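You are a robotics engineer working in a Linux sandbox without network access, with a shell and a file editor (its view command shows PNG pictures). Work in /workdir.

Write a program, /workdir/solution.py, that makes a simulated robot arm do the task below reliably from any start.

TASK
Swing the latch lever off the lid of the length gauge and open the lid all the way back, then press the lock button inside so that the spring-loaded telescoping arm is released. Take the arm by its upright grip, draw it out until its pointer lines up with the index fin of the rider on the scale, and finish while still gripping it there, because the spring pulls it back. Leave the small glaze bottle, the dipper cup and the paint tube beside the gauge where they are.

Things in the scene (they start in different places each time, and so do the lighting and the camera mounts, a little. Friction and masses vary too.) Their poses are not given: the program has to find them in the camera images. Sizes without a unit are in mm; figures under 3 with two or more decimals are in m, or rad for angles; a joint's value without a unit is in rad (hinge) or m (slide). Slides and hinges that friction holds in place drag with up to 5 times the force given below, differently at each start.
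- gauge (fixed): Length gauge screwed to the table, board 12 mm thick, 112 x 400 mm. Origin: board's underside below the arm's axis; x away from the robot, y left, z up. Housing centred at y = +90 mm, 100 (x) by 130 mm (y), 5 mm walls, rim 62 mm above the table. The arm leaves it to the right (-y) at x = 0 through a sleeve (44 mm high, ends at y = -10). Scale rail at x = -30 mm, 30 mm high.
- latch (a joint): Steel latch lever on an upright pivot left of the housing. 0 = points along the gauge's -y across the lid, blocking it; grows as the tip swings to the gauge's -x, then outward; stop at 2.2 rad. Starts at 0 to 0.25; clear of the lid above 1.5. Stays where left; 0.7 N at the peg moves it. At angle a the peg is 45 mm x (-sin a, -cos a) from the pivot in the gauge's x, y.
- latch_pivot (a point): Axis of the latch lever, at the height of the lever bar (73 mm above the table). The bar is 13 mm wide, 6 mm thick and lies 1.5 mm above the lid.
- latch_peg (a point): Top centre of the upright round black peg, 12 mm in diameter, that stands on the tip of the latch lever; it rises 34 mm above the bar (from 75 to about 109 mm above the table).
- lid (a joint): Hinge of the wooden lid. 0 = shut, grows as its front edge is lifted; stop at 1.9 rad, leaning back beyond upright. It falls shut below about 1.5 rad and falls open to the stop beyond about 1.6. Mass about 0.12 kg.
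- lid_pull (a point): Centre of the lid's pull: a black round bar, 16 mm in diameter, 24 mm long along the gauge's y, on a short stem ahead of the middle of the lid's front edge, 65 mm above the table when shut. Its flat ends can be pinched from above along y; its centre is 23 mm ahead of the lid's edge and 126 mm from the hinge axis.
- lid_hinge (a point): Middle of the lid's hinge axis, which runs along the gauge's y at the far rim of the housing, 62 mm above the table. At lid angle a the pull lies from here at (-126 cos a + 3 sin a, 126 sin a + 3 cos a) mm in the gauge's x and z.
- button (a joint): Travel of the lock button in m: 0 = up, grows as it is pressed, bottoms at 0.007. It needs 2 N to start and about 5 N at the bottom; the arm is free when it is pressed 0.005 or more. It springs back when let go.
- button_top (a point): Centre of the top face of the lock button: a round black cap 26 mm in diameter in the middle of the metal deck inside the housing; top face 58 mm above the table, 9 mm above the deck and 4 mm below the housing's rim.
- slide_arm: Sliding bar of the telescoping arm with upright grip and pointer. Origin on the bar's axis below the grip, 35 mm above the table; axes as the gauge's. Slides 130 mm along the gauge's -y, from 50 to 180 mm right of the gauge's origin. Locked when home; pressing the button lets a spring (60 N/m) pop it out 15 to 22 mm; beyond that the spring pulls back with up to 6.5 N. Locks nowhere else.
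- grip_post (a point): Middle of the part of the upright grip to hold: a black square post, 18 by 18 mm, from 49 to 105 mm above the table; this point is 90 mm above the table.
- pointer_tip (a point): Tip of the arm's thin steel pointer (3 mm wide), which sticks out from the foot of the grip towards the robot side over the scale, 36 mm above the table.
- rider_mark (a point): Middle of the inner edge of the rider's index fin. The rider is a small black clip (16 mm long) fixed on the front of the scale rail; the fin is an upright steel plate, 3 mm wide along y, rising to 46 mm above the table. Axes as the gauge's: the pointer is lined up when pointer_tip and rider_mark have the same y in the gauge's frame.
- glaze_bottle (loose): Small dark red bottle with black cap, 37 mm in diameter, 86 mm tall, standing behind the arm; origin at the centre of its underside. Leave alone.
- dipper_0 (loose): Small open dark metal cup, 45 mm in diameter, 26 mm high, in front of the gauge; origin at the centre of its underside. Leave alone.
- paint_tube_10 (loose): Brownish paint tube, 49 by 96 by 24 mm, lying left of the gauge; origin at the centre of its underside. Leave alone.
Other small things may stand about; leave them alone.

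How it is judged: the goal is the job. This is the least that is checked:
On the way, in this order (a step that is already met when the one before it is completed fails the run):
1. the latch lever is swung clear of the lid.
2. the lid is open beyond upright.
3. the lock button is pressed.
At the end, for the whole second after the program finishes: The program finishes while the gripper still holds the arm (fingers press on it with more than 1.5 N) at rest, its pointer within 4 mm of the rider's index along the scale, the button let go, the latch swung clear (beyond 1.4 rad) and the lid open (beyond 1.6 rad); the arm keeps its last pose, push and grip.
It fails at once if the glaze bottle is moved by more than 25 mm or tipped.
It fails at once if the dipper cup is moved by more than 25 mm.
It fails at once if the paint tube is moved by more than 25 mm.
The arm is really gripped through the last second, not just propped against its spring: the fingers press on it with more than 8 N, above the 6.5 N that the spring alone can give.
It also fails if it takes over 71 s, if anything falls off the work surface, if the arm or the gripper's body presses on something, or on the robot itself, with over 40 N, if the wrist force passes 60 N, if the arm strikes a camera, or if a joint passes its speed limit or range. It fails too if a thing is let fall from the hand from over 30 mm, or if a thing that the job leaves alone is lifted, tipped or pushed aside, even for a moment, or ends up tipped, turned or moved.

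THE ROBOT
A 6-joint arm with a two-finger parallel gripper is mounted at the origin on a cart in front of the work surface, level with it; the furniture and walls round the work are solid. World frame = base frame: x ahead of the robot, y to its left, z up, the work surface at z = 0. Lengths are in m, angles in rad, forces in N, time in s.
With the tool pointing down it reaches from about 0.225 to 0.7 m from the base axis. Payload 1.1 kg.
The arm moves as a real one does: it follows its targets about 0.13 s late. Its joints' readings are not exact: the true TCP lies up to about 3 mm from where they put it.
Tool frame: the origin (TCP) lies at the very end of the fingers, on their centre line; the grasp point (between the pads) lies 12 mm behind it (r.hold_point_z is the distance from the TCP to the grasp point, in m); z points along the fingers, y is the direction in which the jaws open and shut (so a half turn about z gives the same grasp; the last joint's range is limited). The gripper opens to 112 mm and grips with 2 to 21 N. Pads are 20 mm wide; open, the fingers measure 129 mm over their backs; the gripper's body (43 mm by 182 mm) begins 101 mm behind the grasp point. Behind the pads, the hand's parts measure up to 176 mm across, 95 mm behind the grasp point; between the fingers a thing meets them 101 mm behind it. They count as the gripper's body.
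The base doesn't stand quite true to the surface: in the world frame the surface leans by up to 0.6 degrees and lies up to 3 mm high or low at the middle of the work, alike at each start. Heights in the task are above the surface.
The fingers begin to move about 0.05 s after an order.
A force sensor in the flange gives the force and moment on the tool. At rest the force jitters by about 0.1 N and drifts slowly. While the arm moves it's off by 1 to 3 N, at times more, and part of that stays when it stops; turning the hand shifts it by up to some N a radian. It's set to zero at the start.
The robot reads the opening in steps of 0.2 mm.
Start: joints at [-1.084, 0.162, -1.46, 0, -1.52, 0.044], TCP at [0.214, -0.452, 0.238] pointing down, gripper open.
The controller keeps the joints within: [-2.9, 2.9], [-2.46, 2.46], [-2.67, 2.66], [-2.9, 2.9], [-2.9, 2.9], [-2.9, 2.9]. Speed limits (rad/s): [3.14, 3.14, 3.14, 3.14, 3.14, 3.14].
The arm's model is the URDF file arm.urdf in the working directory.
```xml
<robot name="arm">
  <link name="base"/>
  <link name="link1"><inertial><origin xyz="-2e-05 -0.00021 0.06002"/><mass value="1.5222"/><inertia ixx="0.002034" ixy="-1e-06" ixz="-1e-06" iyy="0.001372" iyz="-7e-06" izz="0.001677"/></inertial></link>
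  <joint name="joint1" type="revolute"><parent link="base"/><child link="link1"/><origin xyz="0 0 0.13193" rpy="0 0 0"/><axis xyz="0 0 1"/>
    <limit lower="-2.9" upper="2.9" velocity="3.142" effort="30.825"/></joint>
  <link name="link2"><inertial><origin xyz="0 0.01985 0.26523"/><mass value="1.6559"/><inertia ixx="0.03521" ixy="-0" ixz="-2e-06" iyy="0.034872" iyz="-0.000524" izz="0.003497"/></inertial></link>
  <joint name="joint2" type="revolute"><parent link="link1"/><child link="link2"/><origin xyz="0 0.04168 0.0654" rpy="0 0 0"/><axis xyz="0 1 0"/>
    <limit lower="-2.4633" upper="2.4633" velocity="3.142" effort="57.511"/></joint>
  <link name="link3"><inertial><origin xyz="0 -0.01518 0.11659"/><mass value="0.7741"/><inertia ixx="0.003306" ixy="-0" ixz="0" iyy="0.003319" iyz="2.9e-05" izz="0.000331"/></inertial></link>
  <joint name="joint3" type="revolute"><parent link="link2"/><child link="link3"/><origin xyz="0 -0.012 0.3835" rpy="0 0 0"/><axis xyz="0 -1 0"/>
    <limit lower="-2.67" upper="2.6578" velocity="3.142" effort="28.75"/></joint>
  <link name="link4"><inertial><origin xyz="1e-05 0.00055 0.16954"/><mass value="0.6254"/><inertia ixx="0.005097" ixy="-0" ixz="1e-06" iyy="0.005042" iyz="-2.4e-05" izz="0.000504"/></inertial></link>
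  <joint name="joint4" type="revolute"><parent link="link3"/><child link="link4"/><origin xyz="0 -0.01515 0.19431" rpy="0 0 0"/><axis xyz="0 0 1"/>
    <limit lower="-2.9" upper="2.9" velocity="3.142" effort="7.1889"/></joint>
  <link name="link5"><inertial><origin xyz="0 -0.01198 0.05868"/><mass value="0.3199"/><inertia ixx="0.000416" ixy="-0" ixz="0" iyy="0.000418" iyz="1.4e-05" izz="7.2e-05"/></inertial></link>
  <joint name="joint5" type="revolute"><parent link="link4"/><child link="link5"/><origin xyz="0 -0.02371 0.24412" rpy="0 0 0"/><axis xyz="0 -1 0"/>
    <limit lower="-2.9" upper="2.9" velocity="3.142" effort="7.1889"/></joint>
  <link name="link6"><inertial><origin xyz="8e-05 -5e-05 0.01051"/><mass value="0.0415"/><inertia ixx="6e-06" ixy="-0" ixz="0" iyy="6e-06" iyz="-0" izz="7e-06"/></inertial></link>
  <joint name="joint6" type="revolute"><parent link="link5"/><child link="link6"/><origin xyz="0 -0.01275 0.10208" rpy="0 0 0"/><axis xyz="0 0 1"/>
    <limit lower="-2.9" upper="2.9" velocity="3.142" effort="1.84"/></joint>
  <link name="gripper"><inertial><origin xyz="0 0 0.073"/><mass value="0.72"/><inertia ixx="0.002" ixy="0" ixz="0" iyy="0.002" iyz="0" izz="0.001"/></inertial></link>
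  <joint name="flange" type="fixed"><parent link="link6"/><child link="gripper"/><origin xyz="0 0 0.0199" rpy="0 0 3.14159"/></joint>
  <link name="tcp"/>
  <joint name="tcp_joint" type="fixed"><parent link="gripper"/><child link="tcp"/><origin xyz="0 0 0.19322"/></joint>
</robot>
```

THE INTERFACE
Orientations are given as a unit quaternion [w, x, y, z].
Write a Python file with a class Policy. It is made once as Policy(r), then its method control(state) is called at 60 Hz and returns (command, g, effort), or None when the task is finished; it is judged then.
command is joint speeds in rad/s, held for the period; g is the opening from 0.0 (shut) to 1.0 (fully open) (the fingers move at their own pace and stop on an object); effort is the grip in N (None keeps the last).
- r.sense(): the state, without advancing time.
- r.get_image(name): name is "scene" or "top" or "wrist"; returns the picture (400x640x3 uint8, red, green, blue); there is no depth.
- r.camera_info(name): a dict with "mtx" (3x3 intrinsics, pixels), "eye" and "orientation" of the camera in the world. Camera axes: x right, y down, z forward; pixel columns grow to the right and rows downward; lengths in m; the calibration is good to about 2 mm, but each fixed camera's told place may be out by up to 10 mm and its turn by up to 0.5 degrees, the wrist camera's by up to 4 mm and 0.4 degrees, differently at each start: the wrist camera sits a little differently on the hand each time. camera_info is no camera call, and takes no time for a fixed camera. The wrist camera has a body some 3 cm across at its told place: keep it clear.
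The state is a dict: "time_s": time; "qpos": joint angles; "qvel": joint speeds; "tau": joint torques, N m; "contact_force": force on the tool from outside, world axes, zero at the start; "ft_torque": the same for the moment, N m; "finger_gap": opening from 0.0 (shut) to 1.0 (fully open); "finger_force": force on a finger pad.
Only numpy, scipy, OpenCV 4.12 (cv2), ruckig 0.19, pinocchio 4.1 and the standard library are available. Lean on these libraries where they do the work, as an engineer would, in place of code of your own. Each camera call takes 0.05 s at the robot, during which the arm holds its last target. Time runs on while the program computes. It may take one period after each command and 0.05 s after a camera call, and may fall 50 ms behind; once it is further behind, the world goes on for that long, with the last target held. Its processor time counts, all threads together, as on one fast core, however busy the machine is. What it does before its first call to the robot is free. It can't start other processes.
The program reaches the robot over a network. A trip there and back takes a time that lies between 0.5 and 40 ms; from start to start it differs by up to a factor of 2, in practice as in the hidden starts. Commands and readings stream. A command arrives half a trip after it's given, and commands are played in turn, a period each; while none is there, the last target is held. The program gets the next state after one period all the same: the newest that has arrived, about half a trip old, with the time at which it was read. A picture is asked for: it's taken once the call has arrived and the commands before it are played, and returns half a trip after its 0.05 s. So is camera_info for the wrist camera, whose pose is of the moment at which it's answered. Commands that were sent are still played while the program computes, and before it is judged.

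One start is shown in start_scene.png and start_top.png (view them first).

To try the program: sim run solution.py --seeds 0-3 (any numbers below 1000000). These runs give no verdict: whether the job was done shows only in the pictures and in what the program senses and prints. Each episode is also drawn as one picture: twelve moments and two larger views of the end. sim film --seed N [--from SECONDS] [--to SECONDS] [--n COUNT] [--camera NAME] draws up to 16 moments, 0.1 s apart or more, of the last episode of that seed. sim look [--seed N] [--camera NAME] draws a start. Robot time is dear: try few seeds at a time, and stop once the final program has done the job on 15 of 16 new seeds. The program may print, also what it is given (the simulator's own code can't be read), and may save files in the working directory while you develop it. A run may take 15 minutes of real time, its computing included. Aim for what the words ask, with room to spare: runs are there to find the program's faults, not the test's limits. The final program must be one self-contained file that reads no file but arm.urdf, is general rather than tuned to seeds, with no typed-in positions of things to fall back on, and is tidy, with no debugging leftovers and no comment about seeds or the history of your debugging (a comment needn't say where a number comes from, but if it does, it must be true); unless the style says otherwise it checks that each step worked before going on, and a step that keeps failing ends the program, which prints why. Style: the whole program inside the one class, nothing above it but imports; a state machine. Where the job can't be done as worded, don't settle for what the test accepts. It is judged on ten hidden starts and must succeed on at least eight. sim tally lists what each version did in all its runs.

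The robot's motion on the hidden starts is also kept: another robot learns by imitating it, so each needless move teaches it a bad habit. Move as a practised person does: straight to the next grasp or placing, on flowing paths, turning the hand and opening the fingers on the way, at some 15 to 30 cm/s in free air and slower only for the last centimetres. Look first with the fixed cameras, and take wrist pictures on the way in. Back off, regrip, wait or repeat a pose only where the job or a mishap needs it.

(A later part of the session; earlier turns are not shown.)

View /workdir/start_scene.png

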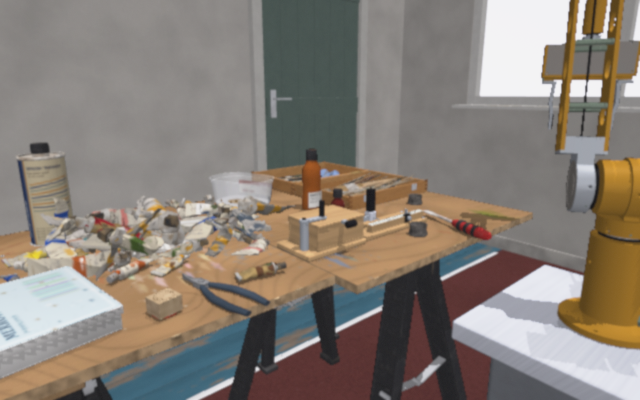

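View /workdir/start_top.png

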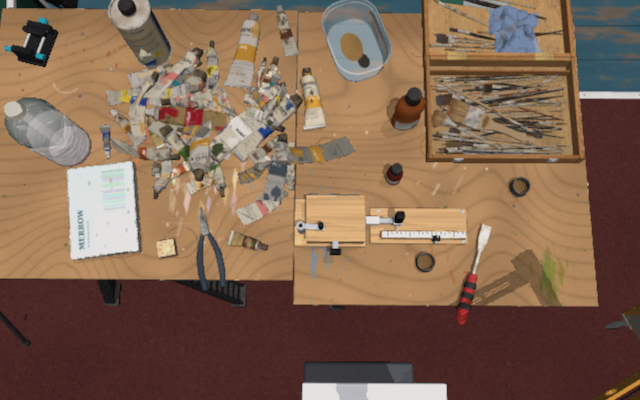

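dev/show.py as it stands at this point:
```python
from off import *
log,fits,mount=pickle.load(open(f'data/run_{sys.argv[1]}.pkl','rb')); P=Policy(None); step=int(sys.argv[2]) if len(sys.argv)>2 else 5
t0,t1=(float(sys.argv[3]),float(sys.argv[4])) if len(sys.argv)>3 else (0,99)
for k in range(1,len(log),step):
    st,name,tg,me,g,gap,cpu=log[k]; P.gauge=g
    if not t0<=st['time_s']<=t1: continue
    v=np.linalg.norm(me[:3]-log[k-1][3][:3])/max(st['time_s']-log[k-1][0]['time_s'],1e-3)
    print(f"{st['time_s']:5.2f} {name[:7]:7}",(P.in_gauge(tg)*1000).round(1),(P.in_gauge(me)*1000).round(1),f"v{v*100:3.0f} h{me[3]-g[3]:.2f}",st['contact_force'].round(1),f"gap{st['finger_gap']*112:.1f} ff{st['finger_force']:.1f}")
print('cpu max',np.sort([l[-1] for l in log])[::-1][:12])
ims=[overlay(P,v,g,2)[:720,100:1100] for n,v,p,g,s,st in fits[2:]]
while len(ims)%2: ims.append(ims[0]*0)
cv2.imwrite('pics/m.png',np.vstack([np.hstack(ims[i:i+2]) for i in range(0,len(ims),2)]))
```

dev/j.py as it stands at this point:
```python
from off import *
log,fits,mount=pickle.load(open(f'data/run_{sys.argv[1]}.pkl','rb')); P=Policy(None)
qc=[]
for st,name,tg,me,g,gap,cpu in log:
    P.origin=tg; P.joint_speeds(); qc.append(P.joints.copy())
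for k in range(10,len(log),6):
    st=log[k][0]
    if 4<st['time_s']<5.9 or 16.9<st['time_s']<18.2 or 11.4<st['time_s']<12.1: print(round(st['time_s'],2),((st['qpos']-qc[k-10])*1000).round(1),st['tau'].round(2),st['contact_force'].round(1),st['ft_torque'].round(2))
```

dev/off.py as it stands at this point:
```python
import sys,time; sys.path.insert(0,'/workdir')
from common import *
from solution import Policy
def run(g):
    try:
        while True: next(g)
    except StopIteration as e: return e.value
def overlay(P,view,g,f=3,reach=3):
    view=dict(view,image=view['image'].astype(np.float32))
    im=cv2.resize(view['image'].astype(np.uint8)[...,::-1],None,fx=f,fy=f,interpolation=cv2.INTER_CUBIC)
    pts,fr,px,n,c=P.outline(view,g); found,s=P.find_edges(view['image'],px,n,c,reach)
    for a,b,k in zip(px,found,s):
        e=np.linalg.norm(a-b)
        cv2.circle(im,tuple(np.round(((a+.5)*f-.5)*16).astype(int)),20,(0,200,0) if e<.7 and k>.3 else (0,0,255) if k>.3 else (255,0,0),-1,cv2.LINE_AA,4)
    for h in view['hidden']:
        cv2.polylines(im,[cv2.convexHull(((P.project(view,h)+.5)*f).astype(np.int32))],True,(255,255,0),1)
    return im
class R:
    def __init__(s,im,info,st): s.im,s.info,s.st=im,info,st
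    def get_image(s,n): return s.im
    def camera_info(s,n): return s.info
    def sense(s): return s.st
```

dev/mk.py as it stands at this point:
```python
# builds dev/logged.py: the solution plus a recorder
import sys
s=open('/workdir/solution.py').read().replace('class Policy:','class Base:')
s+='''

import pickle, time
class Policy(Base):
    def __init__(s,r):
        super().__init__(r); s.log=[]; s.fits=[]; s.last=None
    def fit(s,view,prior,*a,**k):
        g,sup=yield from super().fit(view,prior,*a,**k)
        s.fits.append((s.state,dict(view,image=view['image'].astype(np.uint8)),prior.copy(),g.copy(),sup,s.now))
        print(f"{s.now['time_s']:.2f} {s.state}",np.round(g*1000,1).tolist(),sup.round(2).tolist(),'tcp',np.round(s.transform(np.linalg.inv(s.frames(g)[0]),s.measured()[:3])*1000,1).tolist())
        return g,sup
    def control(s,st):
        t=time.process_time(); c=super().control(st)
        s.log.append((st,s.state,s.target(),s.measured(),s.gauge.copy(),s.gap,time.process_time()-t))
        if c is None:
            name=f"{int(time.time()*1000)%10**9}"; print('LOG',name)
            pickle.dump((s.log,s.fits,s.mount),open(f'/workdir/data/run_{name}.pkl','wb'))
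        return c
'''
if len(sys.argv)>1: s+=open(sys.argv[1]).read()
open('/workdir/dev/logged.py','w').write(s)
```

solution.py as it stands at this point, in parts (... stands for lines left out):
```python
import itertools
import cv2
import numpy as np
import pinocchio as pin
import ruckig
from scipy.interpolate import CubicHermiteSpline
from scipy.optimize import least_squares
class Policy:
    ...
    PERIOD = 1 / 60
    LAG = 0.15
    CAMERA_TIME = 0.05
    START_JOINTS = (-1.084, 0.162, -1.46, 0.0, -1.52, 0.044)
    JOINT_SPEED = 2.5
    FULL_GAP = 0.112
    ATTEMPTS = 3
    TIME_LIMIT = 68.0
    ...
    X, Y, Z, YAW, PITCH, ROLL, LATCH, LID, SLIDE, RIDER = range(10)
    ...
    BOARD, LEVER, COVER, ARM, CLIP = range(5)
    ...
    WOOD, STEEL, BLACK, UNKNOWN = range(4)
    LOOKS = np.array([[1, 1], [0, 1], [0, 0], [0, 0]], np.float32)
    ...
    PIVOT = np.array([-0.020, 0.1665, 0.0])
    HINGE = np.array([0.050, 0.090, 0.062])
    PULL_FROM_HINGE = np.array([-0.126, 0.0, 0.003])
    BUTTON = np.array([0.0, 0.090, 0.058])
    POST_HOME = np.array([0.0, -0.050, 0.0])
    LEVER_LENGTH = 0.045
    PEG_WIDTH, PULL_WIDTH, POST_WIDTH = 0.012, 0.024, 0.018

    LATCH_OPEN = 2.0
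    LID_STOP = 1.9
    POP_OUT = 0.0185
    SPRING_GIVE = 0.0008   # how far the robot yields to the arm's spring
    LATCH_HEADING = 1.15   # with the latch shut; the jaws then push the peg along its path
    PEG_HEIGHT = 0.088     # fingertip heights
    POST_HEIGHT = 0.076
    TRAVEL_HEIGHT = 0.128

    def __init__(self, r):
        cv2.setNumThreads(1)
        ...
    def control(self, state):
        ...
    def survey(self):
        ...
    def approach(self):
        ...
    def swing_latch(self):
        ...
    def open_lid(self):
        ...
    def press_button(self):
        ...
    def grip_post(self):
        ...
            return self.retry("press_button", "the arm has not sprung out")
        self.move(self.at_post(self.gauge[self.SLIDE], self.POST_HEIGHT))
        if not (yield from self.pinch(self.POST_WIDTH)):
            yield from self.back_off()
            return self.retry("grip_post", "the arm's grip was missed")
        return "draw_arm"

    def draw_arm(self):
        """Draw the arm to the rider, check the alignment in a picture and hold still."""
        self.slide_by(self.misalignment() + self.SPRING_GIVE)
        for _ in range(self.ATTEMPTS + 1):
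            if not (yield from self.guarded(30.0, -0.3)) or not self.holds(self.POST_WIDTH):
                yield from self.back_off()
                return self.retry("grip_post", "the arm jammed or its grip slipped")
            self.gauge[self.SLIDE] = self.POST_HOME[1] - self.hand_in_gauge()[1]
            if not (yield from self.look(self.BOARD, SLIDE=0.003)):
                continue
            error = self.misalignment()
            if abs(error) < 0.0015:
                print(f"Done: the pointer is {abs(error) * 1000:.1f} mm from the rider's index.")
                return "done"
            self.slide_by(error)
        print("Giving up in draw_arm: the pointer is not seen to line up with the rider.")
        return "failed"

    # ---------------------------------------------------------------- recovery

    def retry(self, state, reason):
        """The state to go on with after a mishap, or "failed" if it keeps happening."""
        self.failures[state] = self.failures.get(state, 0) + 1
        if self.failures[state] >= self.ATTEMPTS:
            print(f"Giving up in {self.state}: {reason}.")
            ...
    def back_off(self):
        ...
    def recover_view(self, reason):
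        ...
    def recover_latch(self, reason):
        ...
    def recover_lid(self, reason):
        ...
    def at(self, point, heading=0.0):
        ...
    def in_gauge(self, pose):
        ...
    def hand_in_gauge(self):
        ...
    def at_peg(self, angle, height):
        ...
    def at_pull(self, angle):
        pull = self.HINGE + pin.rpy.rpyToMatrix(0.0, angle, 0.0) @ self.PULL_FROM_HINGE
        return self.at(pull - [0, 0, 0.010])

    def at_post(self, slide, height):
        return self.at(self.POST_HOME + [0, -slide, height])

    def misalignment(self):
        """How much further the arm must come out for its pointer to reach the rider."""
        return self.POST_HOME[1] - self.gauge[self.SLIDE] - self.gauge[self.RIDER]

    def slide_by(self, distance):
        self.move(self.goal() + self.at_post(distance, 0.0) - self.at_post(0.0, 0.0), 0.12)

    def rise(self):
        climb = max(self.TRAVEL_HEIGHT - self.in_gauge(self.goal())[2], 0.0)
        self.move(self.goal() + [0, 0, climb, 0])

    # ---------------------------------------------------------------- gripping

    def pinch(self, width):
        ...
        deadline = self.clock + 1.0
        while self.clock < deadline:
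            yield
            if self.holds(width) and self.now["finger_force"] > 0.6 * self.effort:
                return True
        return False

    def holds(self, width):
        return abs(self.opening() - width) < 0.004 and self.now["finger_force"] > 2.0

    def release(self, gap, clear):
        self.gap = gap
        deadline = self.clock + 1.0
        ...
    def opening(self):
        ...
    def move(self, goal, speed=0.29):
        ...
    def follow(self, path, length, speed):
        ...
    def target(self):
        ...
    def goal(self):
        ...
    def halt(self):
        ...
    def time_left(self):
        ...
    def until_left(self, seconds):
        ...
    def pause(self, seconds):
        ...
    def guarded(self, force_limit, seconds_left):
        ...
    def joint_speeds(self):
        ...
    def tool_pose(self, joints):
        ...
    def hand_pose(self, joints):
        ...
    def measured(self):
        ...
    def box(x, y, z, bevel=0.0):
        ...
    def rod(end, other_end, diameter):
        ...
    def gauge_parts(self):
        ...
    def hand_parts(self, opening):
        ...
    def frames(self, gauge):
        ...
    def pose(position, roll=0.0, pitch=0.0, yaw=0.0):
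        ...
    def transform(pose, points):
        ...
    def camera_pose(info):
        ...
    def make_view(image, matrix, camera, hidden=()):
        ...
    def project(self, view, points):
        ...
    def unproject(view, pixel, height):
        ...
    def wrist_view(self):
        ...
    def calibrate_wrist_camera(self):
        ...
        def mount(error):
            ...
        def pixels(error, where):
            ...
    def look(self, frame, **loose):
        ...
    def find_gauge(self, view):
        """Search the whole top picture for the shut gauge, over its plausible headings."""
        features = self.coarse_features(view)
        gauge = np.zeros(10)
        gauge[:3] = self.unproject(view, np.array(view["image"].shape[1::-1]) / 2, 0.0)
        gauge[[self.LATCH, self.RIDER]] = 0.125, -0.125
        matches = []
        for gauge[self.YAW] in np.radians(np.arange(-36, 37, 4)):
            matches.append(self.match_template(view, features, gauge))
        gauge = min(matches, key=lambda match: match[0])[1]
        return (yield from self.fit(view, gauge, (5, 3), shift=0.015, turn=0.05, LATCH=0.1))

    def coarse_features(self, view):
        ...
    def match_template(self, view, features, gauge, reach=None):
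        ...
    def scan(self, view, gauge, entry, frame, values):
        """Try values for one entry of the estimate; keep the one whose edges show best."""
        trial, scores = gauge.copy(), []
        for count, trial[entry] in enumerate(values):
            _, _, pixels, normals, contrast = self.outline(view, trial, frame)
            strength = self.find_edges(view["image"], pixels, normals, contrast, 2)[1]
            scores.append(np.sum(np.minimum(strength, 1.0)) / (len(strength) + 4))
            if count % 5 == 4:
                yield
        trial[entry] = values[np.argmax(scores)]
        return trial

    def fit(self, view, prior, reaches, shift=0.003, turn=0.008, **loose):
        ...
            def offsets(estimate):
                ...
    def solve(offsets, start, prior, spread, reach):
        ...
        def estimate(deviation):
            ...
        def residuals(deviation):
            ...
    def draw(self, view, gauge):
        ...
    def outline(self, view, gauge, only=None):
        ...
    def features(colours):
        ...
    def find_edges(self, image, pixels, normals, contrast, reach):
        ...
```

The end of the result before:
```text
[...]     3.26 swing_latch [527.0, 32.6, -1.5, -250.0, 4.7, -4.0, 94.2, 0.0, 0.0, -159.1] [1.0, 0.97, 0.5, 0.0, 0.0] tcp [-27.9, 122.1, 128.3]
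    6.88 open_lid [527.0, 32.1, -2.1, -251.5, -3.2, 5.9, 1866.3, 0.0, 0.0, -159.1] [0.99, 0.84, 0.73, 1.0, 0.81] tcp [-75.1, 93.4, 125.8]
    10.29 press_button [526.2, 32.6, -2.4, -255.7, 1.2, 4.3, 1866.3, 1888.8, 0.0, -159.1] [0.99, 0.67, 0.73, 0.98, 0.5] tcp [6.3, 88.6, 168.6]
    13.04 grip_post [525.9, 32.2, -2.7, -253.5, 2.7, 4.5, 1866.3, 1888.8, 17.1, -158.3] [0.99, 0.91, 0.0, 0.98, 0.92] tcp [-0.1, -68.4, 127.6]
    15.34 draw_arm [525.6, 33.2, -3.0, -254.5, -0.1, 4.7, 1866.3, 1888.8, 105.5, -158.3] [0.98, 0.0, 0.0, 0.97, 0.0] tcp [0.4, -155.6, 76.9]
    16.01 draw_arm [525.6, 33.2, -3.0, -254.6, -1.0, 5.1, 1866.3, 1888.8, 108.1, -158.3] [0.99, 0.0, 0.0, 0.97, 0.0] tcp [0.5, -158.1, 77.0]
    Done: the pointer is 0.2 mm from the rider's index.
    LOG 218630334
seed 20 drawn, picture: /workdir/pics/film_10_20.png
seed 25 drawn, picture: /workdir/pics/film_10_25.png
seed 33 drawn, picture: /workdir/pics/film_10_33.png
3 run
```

```bash
cd /workdir; python dev/show.py 218630334 4 12.5 16.2| cut -c1-150; python dev/j.py 218630334 >/dev/null
cat > dev/chk.py <<'E'
# independent check: rectify first wrist view at pointer height and at fin height, draw where the model believes they are
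from off import *
import glob
P=Policy(None); rows=[]
for f in sorted(glob.glob('data/run_*.pkl'))[-int(sys.argv[1]):]:
    log,fits,m=pickle.load(open(f,'rb')); row=[]
    n,v,p,g,s,st=[x for x in fits if x[0]=='approach'][-1]; n5,v5,p5,g5,_,_=[x for x in fits if x[0]=='grip_post'][-1]; r=log[-1][4][P.RIDER]
    n3,v3,_,g3,_,_=[x for x in fits if x[0]=='open_lid'][-1]
    for vv,gg,y,z in [(v,g,-.05,.036),(v3,g3,-.05,.036),(v,g,r,.046),(v5,g5,r,.046)]:
        X,Y=np.meshgrid(np.linspace(-.012,-.052,241),np.linspace(y+.015,y-.015,181),indexing='ij')
        uv=P.project(vv,P.transform(P.frames(gg)[0],np.stack([X,Y,0*X+z],-1))).astype(np.float32)
        im=cv2.remap(vv['image'],uv,None,cv2.INTER_CUBIC)[...,::-1].copy()
        for dx,c in((0,(0,0,255)),(24,(255,0,0)),(-24,(255,0,0))): im[::4,90+dx]=c
        row.append(im)
    rows.append(np.hstack(row))
while len(rows)%2: rows.append(rows[0]*0)
cv2.imwrite('pics/t.png',np.vstack([np.hstack(rows[i:i+2]) for i in range(0,len(rows),2)]))
E
python dev/chk.py 6
```

View /workdir/pics/t.png

```text
12.56 grip_po [ -0.  -28.6 128. ] [  1.3  15.  128.1] v 29 h0.00 [-0.1 -0.5 -0. ] gap42.0 ff0.0
12.62 grip_po [ -0.  -44.2 128. ] [  1.4  -4.  128.2] v 28 h0.00 [-0.7 -0.3 -0.1] gap42.0 ff0.0
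12.69 grip_po [ -0.  -55.9 128. ] [  1.4 -22.9 128.2] v 28 h-0.00 [-0.9 -1.1 -0.7] gap42.0 ff0.0
12.76 grip_po [ -0.  -63.6 128. ] [  1.1 -41.4 128.3] v 27 h-0.01 [-0.8 -1.6 -0.8] gap42.0 ff0.0
12.82 grip_po [ -0.  -67.4 128. ] [  0.  -53.5 128.2] v 15 h-0.01 [-0.1  0.7 -0.2] gap42.0 ff0.0
12.89 grip_po [ -0.  -68.5 127. ] [  0.2 -62.3 128.2] v 10 h-0.01 [-0.6 -0.8  0.3] gap42.0 ff0.0
13.03 grip_po [  0.  -68.5 123.5] [  0.1 -68.7 127.4] v  2 h-0.01 [-0.3 -0.6 -0.1] gap42.0 ff0.0
13.09 grip_po [ -0.1 -67.8 117.9] [  0.  -68.6 126.9] v  2 h-0.01 [-0.4 -0.9  0.2] gap42.0 ff0.0
13.16 grip_po [ -0.1 -67.2 110.9] [  0.3 -68.4 125. ] v  4 h-0.01 [-0.1 -0.8  0.5] gap42.0 ff0.0
13.22 grip_po [ -0.  -67.1 104.2] [  0.6 -68.1 120.9] v  8 h-0.00 [-0.8 -0.8  0.3] gap42.0 ff0.0
13.29 grip_po [ -0.  -67.1  97.6] [  0.4 -67.8 114.6] v 10 h-0.00 [-0.5 -0.9  0.3] gap42.0 ff0.0
13.36 grip_po [ -0.  -67.1  90.9] [  0.2 -67.4 107.6] v 11 h-0.00 [-0.6 -1.1  0.3] gap42.0 ff0.0
13.43 grip_po [ -0.  -67.1  84.3] [ -0.  -67.  100.6] v 11 h-0.00 [-0.4 -0.8  0.5] gap42.0 ff0.0
13.49 grip_po [ -0.  -67.1  79. ] [ -0.1 -66.5  93.6] v 10 h0.00 [-0.4 -0.8  0.3] gap42.0 ff0.0
13.56 grip_po [ -0.  -67.1  76.5] [ -0.3 -66.   86.9] v 10 h0.00 [-0.9 -1.1 -0.6] gap42.0 ff0.0
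13.62 grip_po [ -0.  -67.1  76. ] [ -0.7 -65.5  81.5] v  7 h0.00 [-0.4 -0.7 -0. ] gap42.0 ff0.0
13.69 grip_po [  0.  -67.1  76. ] [ -0.8 -65.2  78.3] v  4 h0.00 [-0.3 -0.4 -0.6] gap39.1 ff0.0
13.76 grip_po [  0.  -67.1  76. ] [ -0.5 -65.6  77. ] v  1 h0.00 [-0.3 -0.8 -0.3] gap31.6 ff0.0
13.82 grip_po [  0.  -67.1  76. ] [ -0.3 -65.7  76.6] v  0 h0.00 [-0.3 -1.   0. ] gap23.1 ff0.0
13.89 draw_ar [  0.  -67.1  76. ] [ -0.2 -66.3  76.6] v  2 h0.00 [-1.  -1.3  0.8] gap18.0 ff20.0
13.96 draw_ar [  0.  -68.1  76. ] [ -0.2 -66.6  76.6] v  0 h0.00 [-1.1 -0.7  0.9] gap18.0 ff20.0
14.03 draw_ar [  0.  -71.7  76. ] [ -0.2 -66.6  76.6] v  0 h0.00 [-1.  -0.7  1.2] gap18.0 ff20.0
14.09 draw_ar [  0.  -78.3  76. ] [ -0.2 -67.5  76.6] v  3 h0.00 [-2.1  0.7  2.9] gap18.0 ff20.0
14.16 draw_ar [  0.  -86.1  76. ] [ -0.2 -70.7  76.5] v  6 h0.00 [-2.8  1.7  5.1] gap18.0 ff20.0
14.22 draw_ar [  0.  -94.1  76. ] [ -0.2 -76.1  76.5] v  9 h0.00 [-2.4  2.2  4.9] gap18.0 ff20.0
14.29 draw_ar [   0.  -102.1   76. ] [ -0.2 -82.9  76.6] v 11 h0.00 [-3.2  1.8  5.1] gap18.0 ff20.0
14.36 draw_ar [   0.  -110.1   76. ] [ -0.3 -90.3  76.6] v 11 h0.00 [-2.6  2.7  5.3] gap18.0 ff20.0
14.43 draw_ar [   0.  -118.1   76. ] [ -0.3 -97.8  76.6] v 11 h0.00 [-2.6  2.7  5.1] gap18.0 ff20.0
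14.49 draw_ar [   0.  -126.1   76. ] [  -0.3 -105.5   76.6] v 11 h0.00 [-2.7  3.7  5.6] gap18.0 ff20.0
14.56 draw_ar [   0.  -134.1   76. ] [  -0.3 -113.1   76.6] v 11 h0.00 [-3.4  4.   5.2] gap18.0 ff20.0
14.62 draw_ar [   0.  -142.1   76. ] [  -0.4 -120.7   76.6] v 11 h0.00 [-2.8  4.   5.2] gap18.0 ff20.0
14.69 draw_ar [  -0.  -149.8   76. ] [  -0.4 -128.3   76.6] v 11 h0.00 [-2.1  5.2  5.5] gap18.0 ff20.0
14.76 draw_ar [   0.  -155.8   76. ] [  -0.4 -135.9   76.6] v 11 h0.00 [-3.   5.7  5.7] gap18.0 ff20.0
14.82 draw_ar [   0.  -158.5   76. ] [  -0.4 -143.    76.6] v 10 h0.00 [-3.   6.4  5.5] gap18.0 ff20.0
14.89 draw_ar [   0.  -159.1   76. ] [  -0.5 -148.8   76.6] v  7 h0.00 [-2.7  5.3  6.3] gap18.0 ff20.0
14.96 draw_ar [   0.  -159.1   76. ] [  -0.5 -152.3   76.7] v  4 h0.00 [-2.7  5.3  6. ] gap18.0 ff20.0
15.03 draw_ar [   0.  -159.1   76. ] [  -0.5 -153.9   76.7] v  2 h0.00 [-2.3  5.3  6.1] gap18.0 ff20.0
15.09 draw_ar [   0.  -159.1   76. ] [  -0.5 -154.5   76.7] v  1 h0.00 [-2.9  5.7  6.2] gap18.0 ff20.0
15.16 draw_ar [   0.  -159.1   76. ] [  -0.5 -154.7   76.7] v  0 h0.00 [-2.9  5.7  6.3] gap18.0 ff20.0
15.22 draw_ar [   0.  -159.1   76. ] [  -0.5 -154.7   76.7] v  0 h0.00 [-2.7  5.6  6.1] gap18.0 ff20.0
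15.36 draw_ar [   0.9 -160.    76.3] [   0.4 -155.6   77. ] v  0 h0.00 [-2.7  5.4  6.3] gap18.0 ff20.0
15.43 draw_ar [   0.9 -160.9   76.3] [   0.4 -155.6   77. ] v  0 h0.00 [-2.7  5.6  6.5] gap18.0 ff20.0
15.49 draw_ar [   0.9 -162.3   76.3] [   0.4 -155.7   77. ] v  0 h0.00 [-2.7  5.6  6.3] gap18.0 ff20.0
15.56 draw_ar [   0.9 -162.8   76.3] [   0.4 -156.3   76.9] v  1 h0.00 [-2.6  6.   6.5] gap18.0 ff20.0
15.62 draw_ar [   0.9 -162.8   76.3] [   0.4 -157.2   77. ] v  1 h0.00 [-2.6  5.8  6.3] gap18.0 ff20.0
15.69 draw_ar [   0.9 -162.8   76.3] [   0.4 -157.8   77. ] v  1 h0.00 [-2.8  6.   6.2] gap18.0 ff20.0
15.76 draw_ar [   0.9 -162.8   76.3] [   0.4 -158.    77. ] v  0 h0.00 [-3.   5.7  6.3] gap18.0 ff20.0
15.82 draw_ar [   0.9 -162.8   76.3] [   0.4 -158.1   77. ] v  0 h0.00 [-3.1  5.8  6.4] gap18.0 ff20.0
15.89 draw_ar [   0.9 -162.8   76.3] [   0.4 -158.1   76.9] v  0 h0.00 [-3.1  5.9  6.4] gap18.0 ff20.0
cpu max [0.2316 0.024  0.021  0.0176 0.0173 0.0161 0.0152 0.0144 0.014  0.0132 0.0125 0.0105]
```

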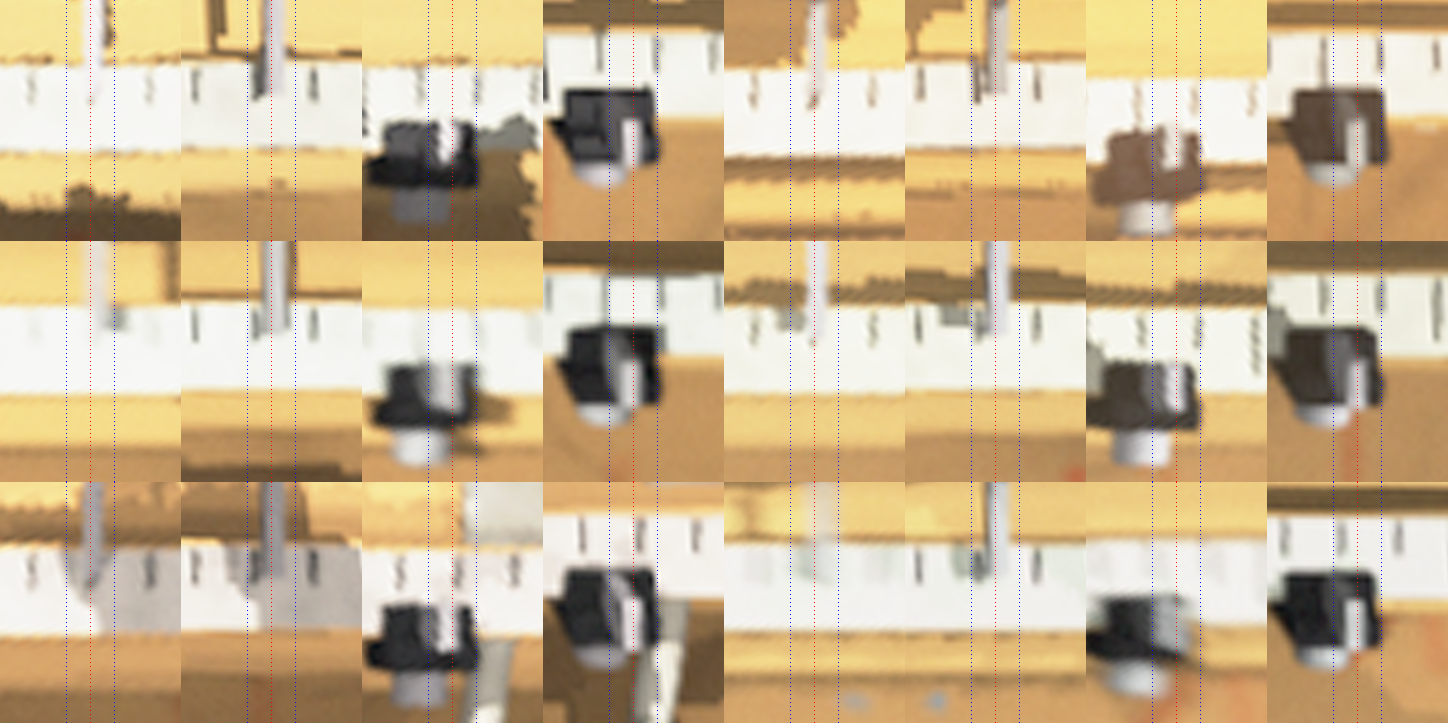

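```bash
cd /workdir; python - <<'E'
s=open('solution.py').read()
def rep(a,b):
    global s
    assert s.count(a)==1,a
    s=s.replace(a,b)
i=s.index('    def draw_arm(self):'); j=s.index('    # ---------------------------------------------------------------- recovery')
s=s[:i]+'''    def draw_arm(self):
        """Draw the arm to the rider, check the alignment in a picture and hold still."""
        aim = self.gauge[self.RIDER]
        for _ in range(self.ATTEMPTS):
            if not (yield from self.draw_to(aim)):
                yield from self.back_off()
                return self.retry("grip_post", "the arm jammed or its grip slipped")
            self.gauge[self.SLIDE] = self.POST_HOME[1] - self.hand_in_gauge()[1]
            if not (yield from self.look(self.ARM, SLIDE=0.003)):
                continue
            short = self.POST_HOME[1] - self.gauge[self.SLIDE] - self.gauge[self.RIDER]
            if abs(short) < 0.0015:
                print(f"Done: the pointer is {abs(short) * 1000:.1f} mm from the rider's index.")
                return "done"
            aim = self.hand_in_gauge()[1] - short
        print("Giving up in draw_arm: the pointer is not seen to line up with the rider.")
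        return "failed"

'''+s[j:]
i=s.index('    def misalignment(self):'); j=s.index('    def rise(self):')
s=s[:i]+s[j:]
rep('''    def holds(self, width):''','''    def draw_to(self, aim):
        """Bring the held arm to that y of the gauge; False if it jams or slips.

        The robot yields to the spring, so the last millimetres follow the joint readings.
        """
        along = self.at([0, 1, 0]) - self.at([0, 0, 0])
        self.move(self.goal() + along * (aim - self.hand_in_gauge()[1]), 0.13)
        if not (yield from self.guarded(30.0, -0.1)):
            return False
        deadline = self.clock + 1.5
        while abs(error := aim - self.hand_in_gauge()[1]) > 0.0004 and self.clock < deadline:
            self.origin = self.origin + along * np.clip(2.8 * error, -0.015, 0.015) * self.PERIOD
            yield
        yield from self.pause(0.12)
        return self.holds(self.POST_WIDTH)

    def holds(self, width):''')
rep("    SPRING_GIVE = 0.0008   # how far the robot yields to the arm's spring\n","")
rep('''        gauge[[self.LATCH, self.RIDER]] = 0.125, -0.125
        matches = []
        for gauge[self.YAW] in np.radians(np.arange(-36, 37, 4)):
''','''        gauge[[self.LATCH, self.RIDER]] = 0.125, -0.125  # drawn mid-range until they are measured
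        matches = []
        for yaw in np.radians(np.arange(-36, 37, 4)):
            gauge[self.YAW] = yaw
''')
rep('''        for count, trial[entry] in enumerate(values):
''','''        for count, value in enumerate(values):
            trial[entry] = value
''')
open('solution.py','w').write(s)
E
cat > dev/faults.py <<'E'

class Policy(Policy):
    done=set()
    def once(s,k):
        if k in s.done: return False
        s.done.add(k); print('INJECT',k); return True
    def scan(s,view,g,entry,*a):
        g=yield from super().scan(view,g,entry,*a)
        if entry==s.RIDER and s.once('rider'): g[entry]=-.085
        return g
    def pinch(s,w):
        if s.once(('pinch',w)):
            yield from s.guarded(15,0); return False
        return (yield from super().pinch(w))
    def follow(s,path,length,speed):
        if speed==0.08 and s.once('short latch'): return super().follow(lambda u:path(.55*u),length*.55,speed)
        super().follow(path,length,speed)
    def press_button(s):
        if s.once('skip button'):
            s.move(s.at([0,.09,.178])); yield from s.until_left(0); s.move(s.at([0,.09,.128])); yield from s.until_left(0); return 'grip_post'
        return (yield from super().press_button())
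    def retry(s,st,why):
        s.failures={}; return super().retry(st,why)
E
python dev/mk.py dev/faults.py; sim run dev/logged.py --seeds 33
```

```text
seed 33: ran (33.23 s, 0.23 s of it while the program computed)
  peaks (forces smoothed over 0.04 s; joint_speed as a share of its limit): {'wrist_N': 11.5, 'joint_speed': 0.63}
  printed:
    0.23 survey [526.5, 33.1, 0.9, -260.1, -1.8, 0.2, 124.5, 0.0, 0.0, -125.0] [0.96, 0.78, 1.0, 1.0, 0.0] tcp [-176.0, -546.4, 235.0]
    2.51 approach [526.7, 34.5, -2.0, -251.7, 1.8, -1.0, 124.5, 0.0, 0.0, -125.0] [0.95, 0.66, 0.65, 0.88, 0.0] tcp [-66.0, -46.0, 158.5]
    INJECT rider
    2.64 approach [526.6, 34.7, -1.9, -249.5, 0.9, -0.8, 104.5, 0.0, 0.0, -85.0] [0.96, 0.65, 0.61, 0.81, 0.0] tcp [-60.1, -21.4, 154.4]
    Going back to approach: the rider is not seen on the scale.
    4.08 approach [526.4, 32.1, -2.4, -256.3, -0.1, 7.1, 124.5, 0.0, 0.0, -125.0] [0.93, 0.77, 0.79, 1.0, 0.0] tcp [-70.9, -57.7, 173.9]
    4.21 approach [526.3, 32.2, -2.4, -254.3, -1.2, 8.2, 100.2, 0.0, 0.0, -157.8] [0.96, 0.83, 0.82, 1.0, 1.0] tcp [-70.4, -57.1, 174.0]
    5.22 swing_latch [527.2, 32.9, -1.6, -252.2, 1.2, 3.3, 99.9, 0.0, 0.0, -157.8] [1.0, 0.9, 0.51, 0.0, 0.0] tcp [-27.2, 120.7, 127.1]
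    INJECT ('pinch', 0.012)
    Going back to swing_latch: the latch's peg was missed.
    7.19 swing_latch [526.9, 32.3, -1.7, -250.8, 4.7, -0.6, 100.6, 0.0, 0.0, -157.8] [0.5, 0.99, 0.56, 0.0, 0.0] tcp [-23.5, 121.7, 129.5]
    INJECT short latch
    10.09 open_lid [526.6, 31.7, -2.2, -255.5, -1.8, 5.6, 993.9, 0.0, 0.0, -157.8] [1.0, 0.89, 0.76, 1.0, 1.0] tcp [-74.5, 90.7, 124.1]
    Going back to swing_latch: the latch is not clear of the lid.
    11.56 swing_latch [527.5, 33.1, -1.7, -251.9, -1.4, 5.5, 994.8, 0.0, 0.0, -157.8] [1.0, 0.84, 0.35, 0.99, 0.94] tcp [-58.7, 140.9, 127.9]
    14.66 open_lid [527.1, 32.1, -2.1, -251.6, -4.5, 6.5, 1886.0, 0.0, 0.0, -157.8] [0.98, 0.86, 0.76, 1.0, 1.0] tcp [-74.9, 93.9, 125.9]
    INJECT ('pinch', 0.024)
    Going back to open_lid: the lid's pull was missed.
    18.18 open_lid [526.9, 32.1, -1.8, -254.6, -3.6, 5.9, 1886.5, 0.0, 0.0, -157.8] [1.0, 0.84, 0.76, 1.0, 1.0] tcp [-76.2, 91.8, 123.6]
    INJECT skip button
    23.38 grip_post [526.4, 32.1, -2.1, -255.7, -11.4, 6.3, 1886.5, 1900.0, 19.4, -158.0] [0.95, 0.82, 0.0, 0.21, 0.91] tcp [1.4, -68.8, 127.3]
    Going back to press_button: the arm has not sprung out.
    24.81 press_button [526.6, 31.9, -3.2, -254.3, -3.7, -2.4, 1886.5, 1906.6, 18.5, -157.8] [0.91, 0.74, 0.66, 0.02, 0.45] tcp [0.2, 83.6, 132.6]
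    27.32 grip_post [526.0, 32.2, -2.5, -252.8, 1.3, 3.8, 1886.5, 1906.6, 17.3, -158.0] [0.99, 0.89, 0.0, 1.0, 0.92] tcp [0.1, -68.6, 126.9]
    INJECT ('pinch', 0.018)
    Going back to grip_post: the arm's grip was missed.
    29.03 grip_post [525.9, 32.6, -2.7, -253.1, 2.7, 4.0, 1886.5, 1906.6, 17.1, -158.0] [0.99, 0.84, 0.0, 1.0, 0.92] tcp [0.0, -68.5, 127.9]
    31.83 draw_arm [525.6, 33.2, -3.0, -254.1, -0.9, 4.6, 1886.5, 1906.6, 108.4, -158.0] [1.0, 0.0, 0.0, 0.97, 0.0] tcp [0.6, -158.4, 77.0]
    Done: the pointer is 0.4 mm from the rider's index.
    LOG 218791224
seed 33 drawn, picture: /workdir/pics/film_11_33.png
1 run
```

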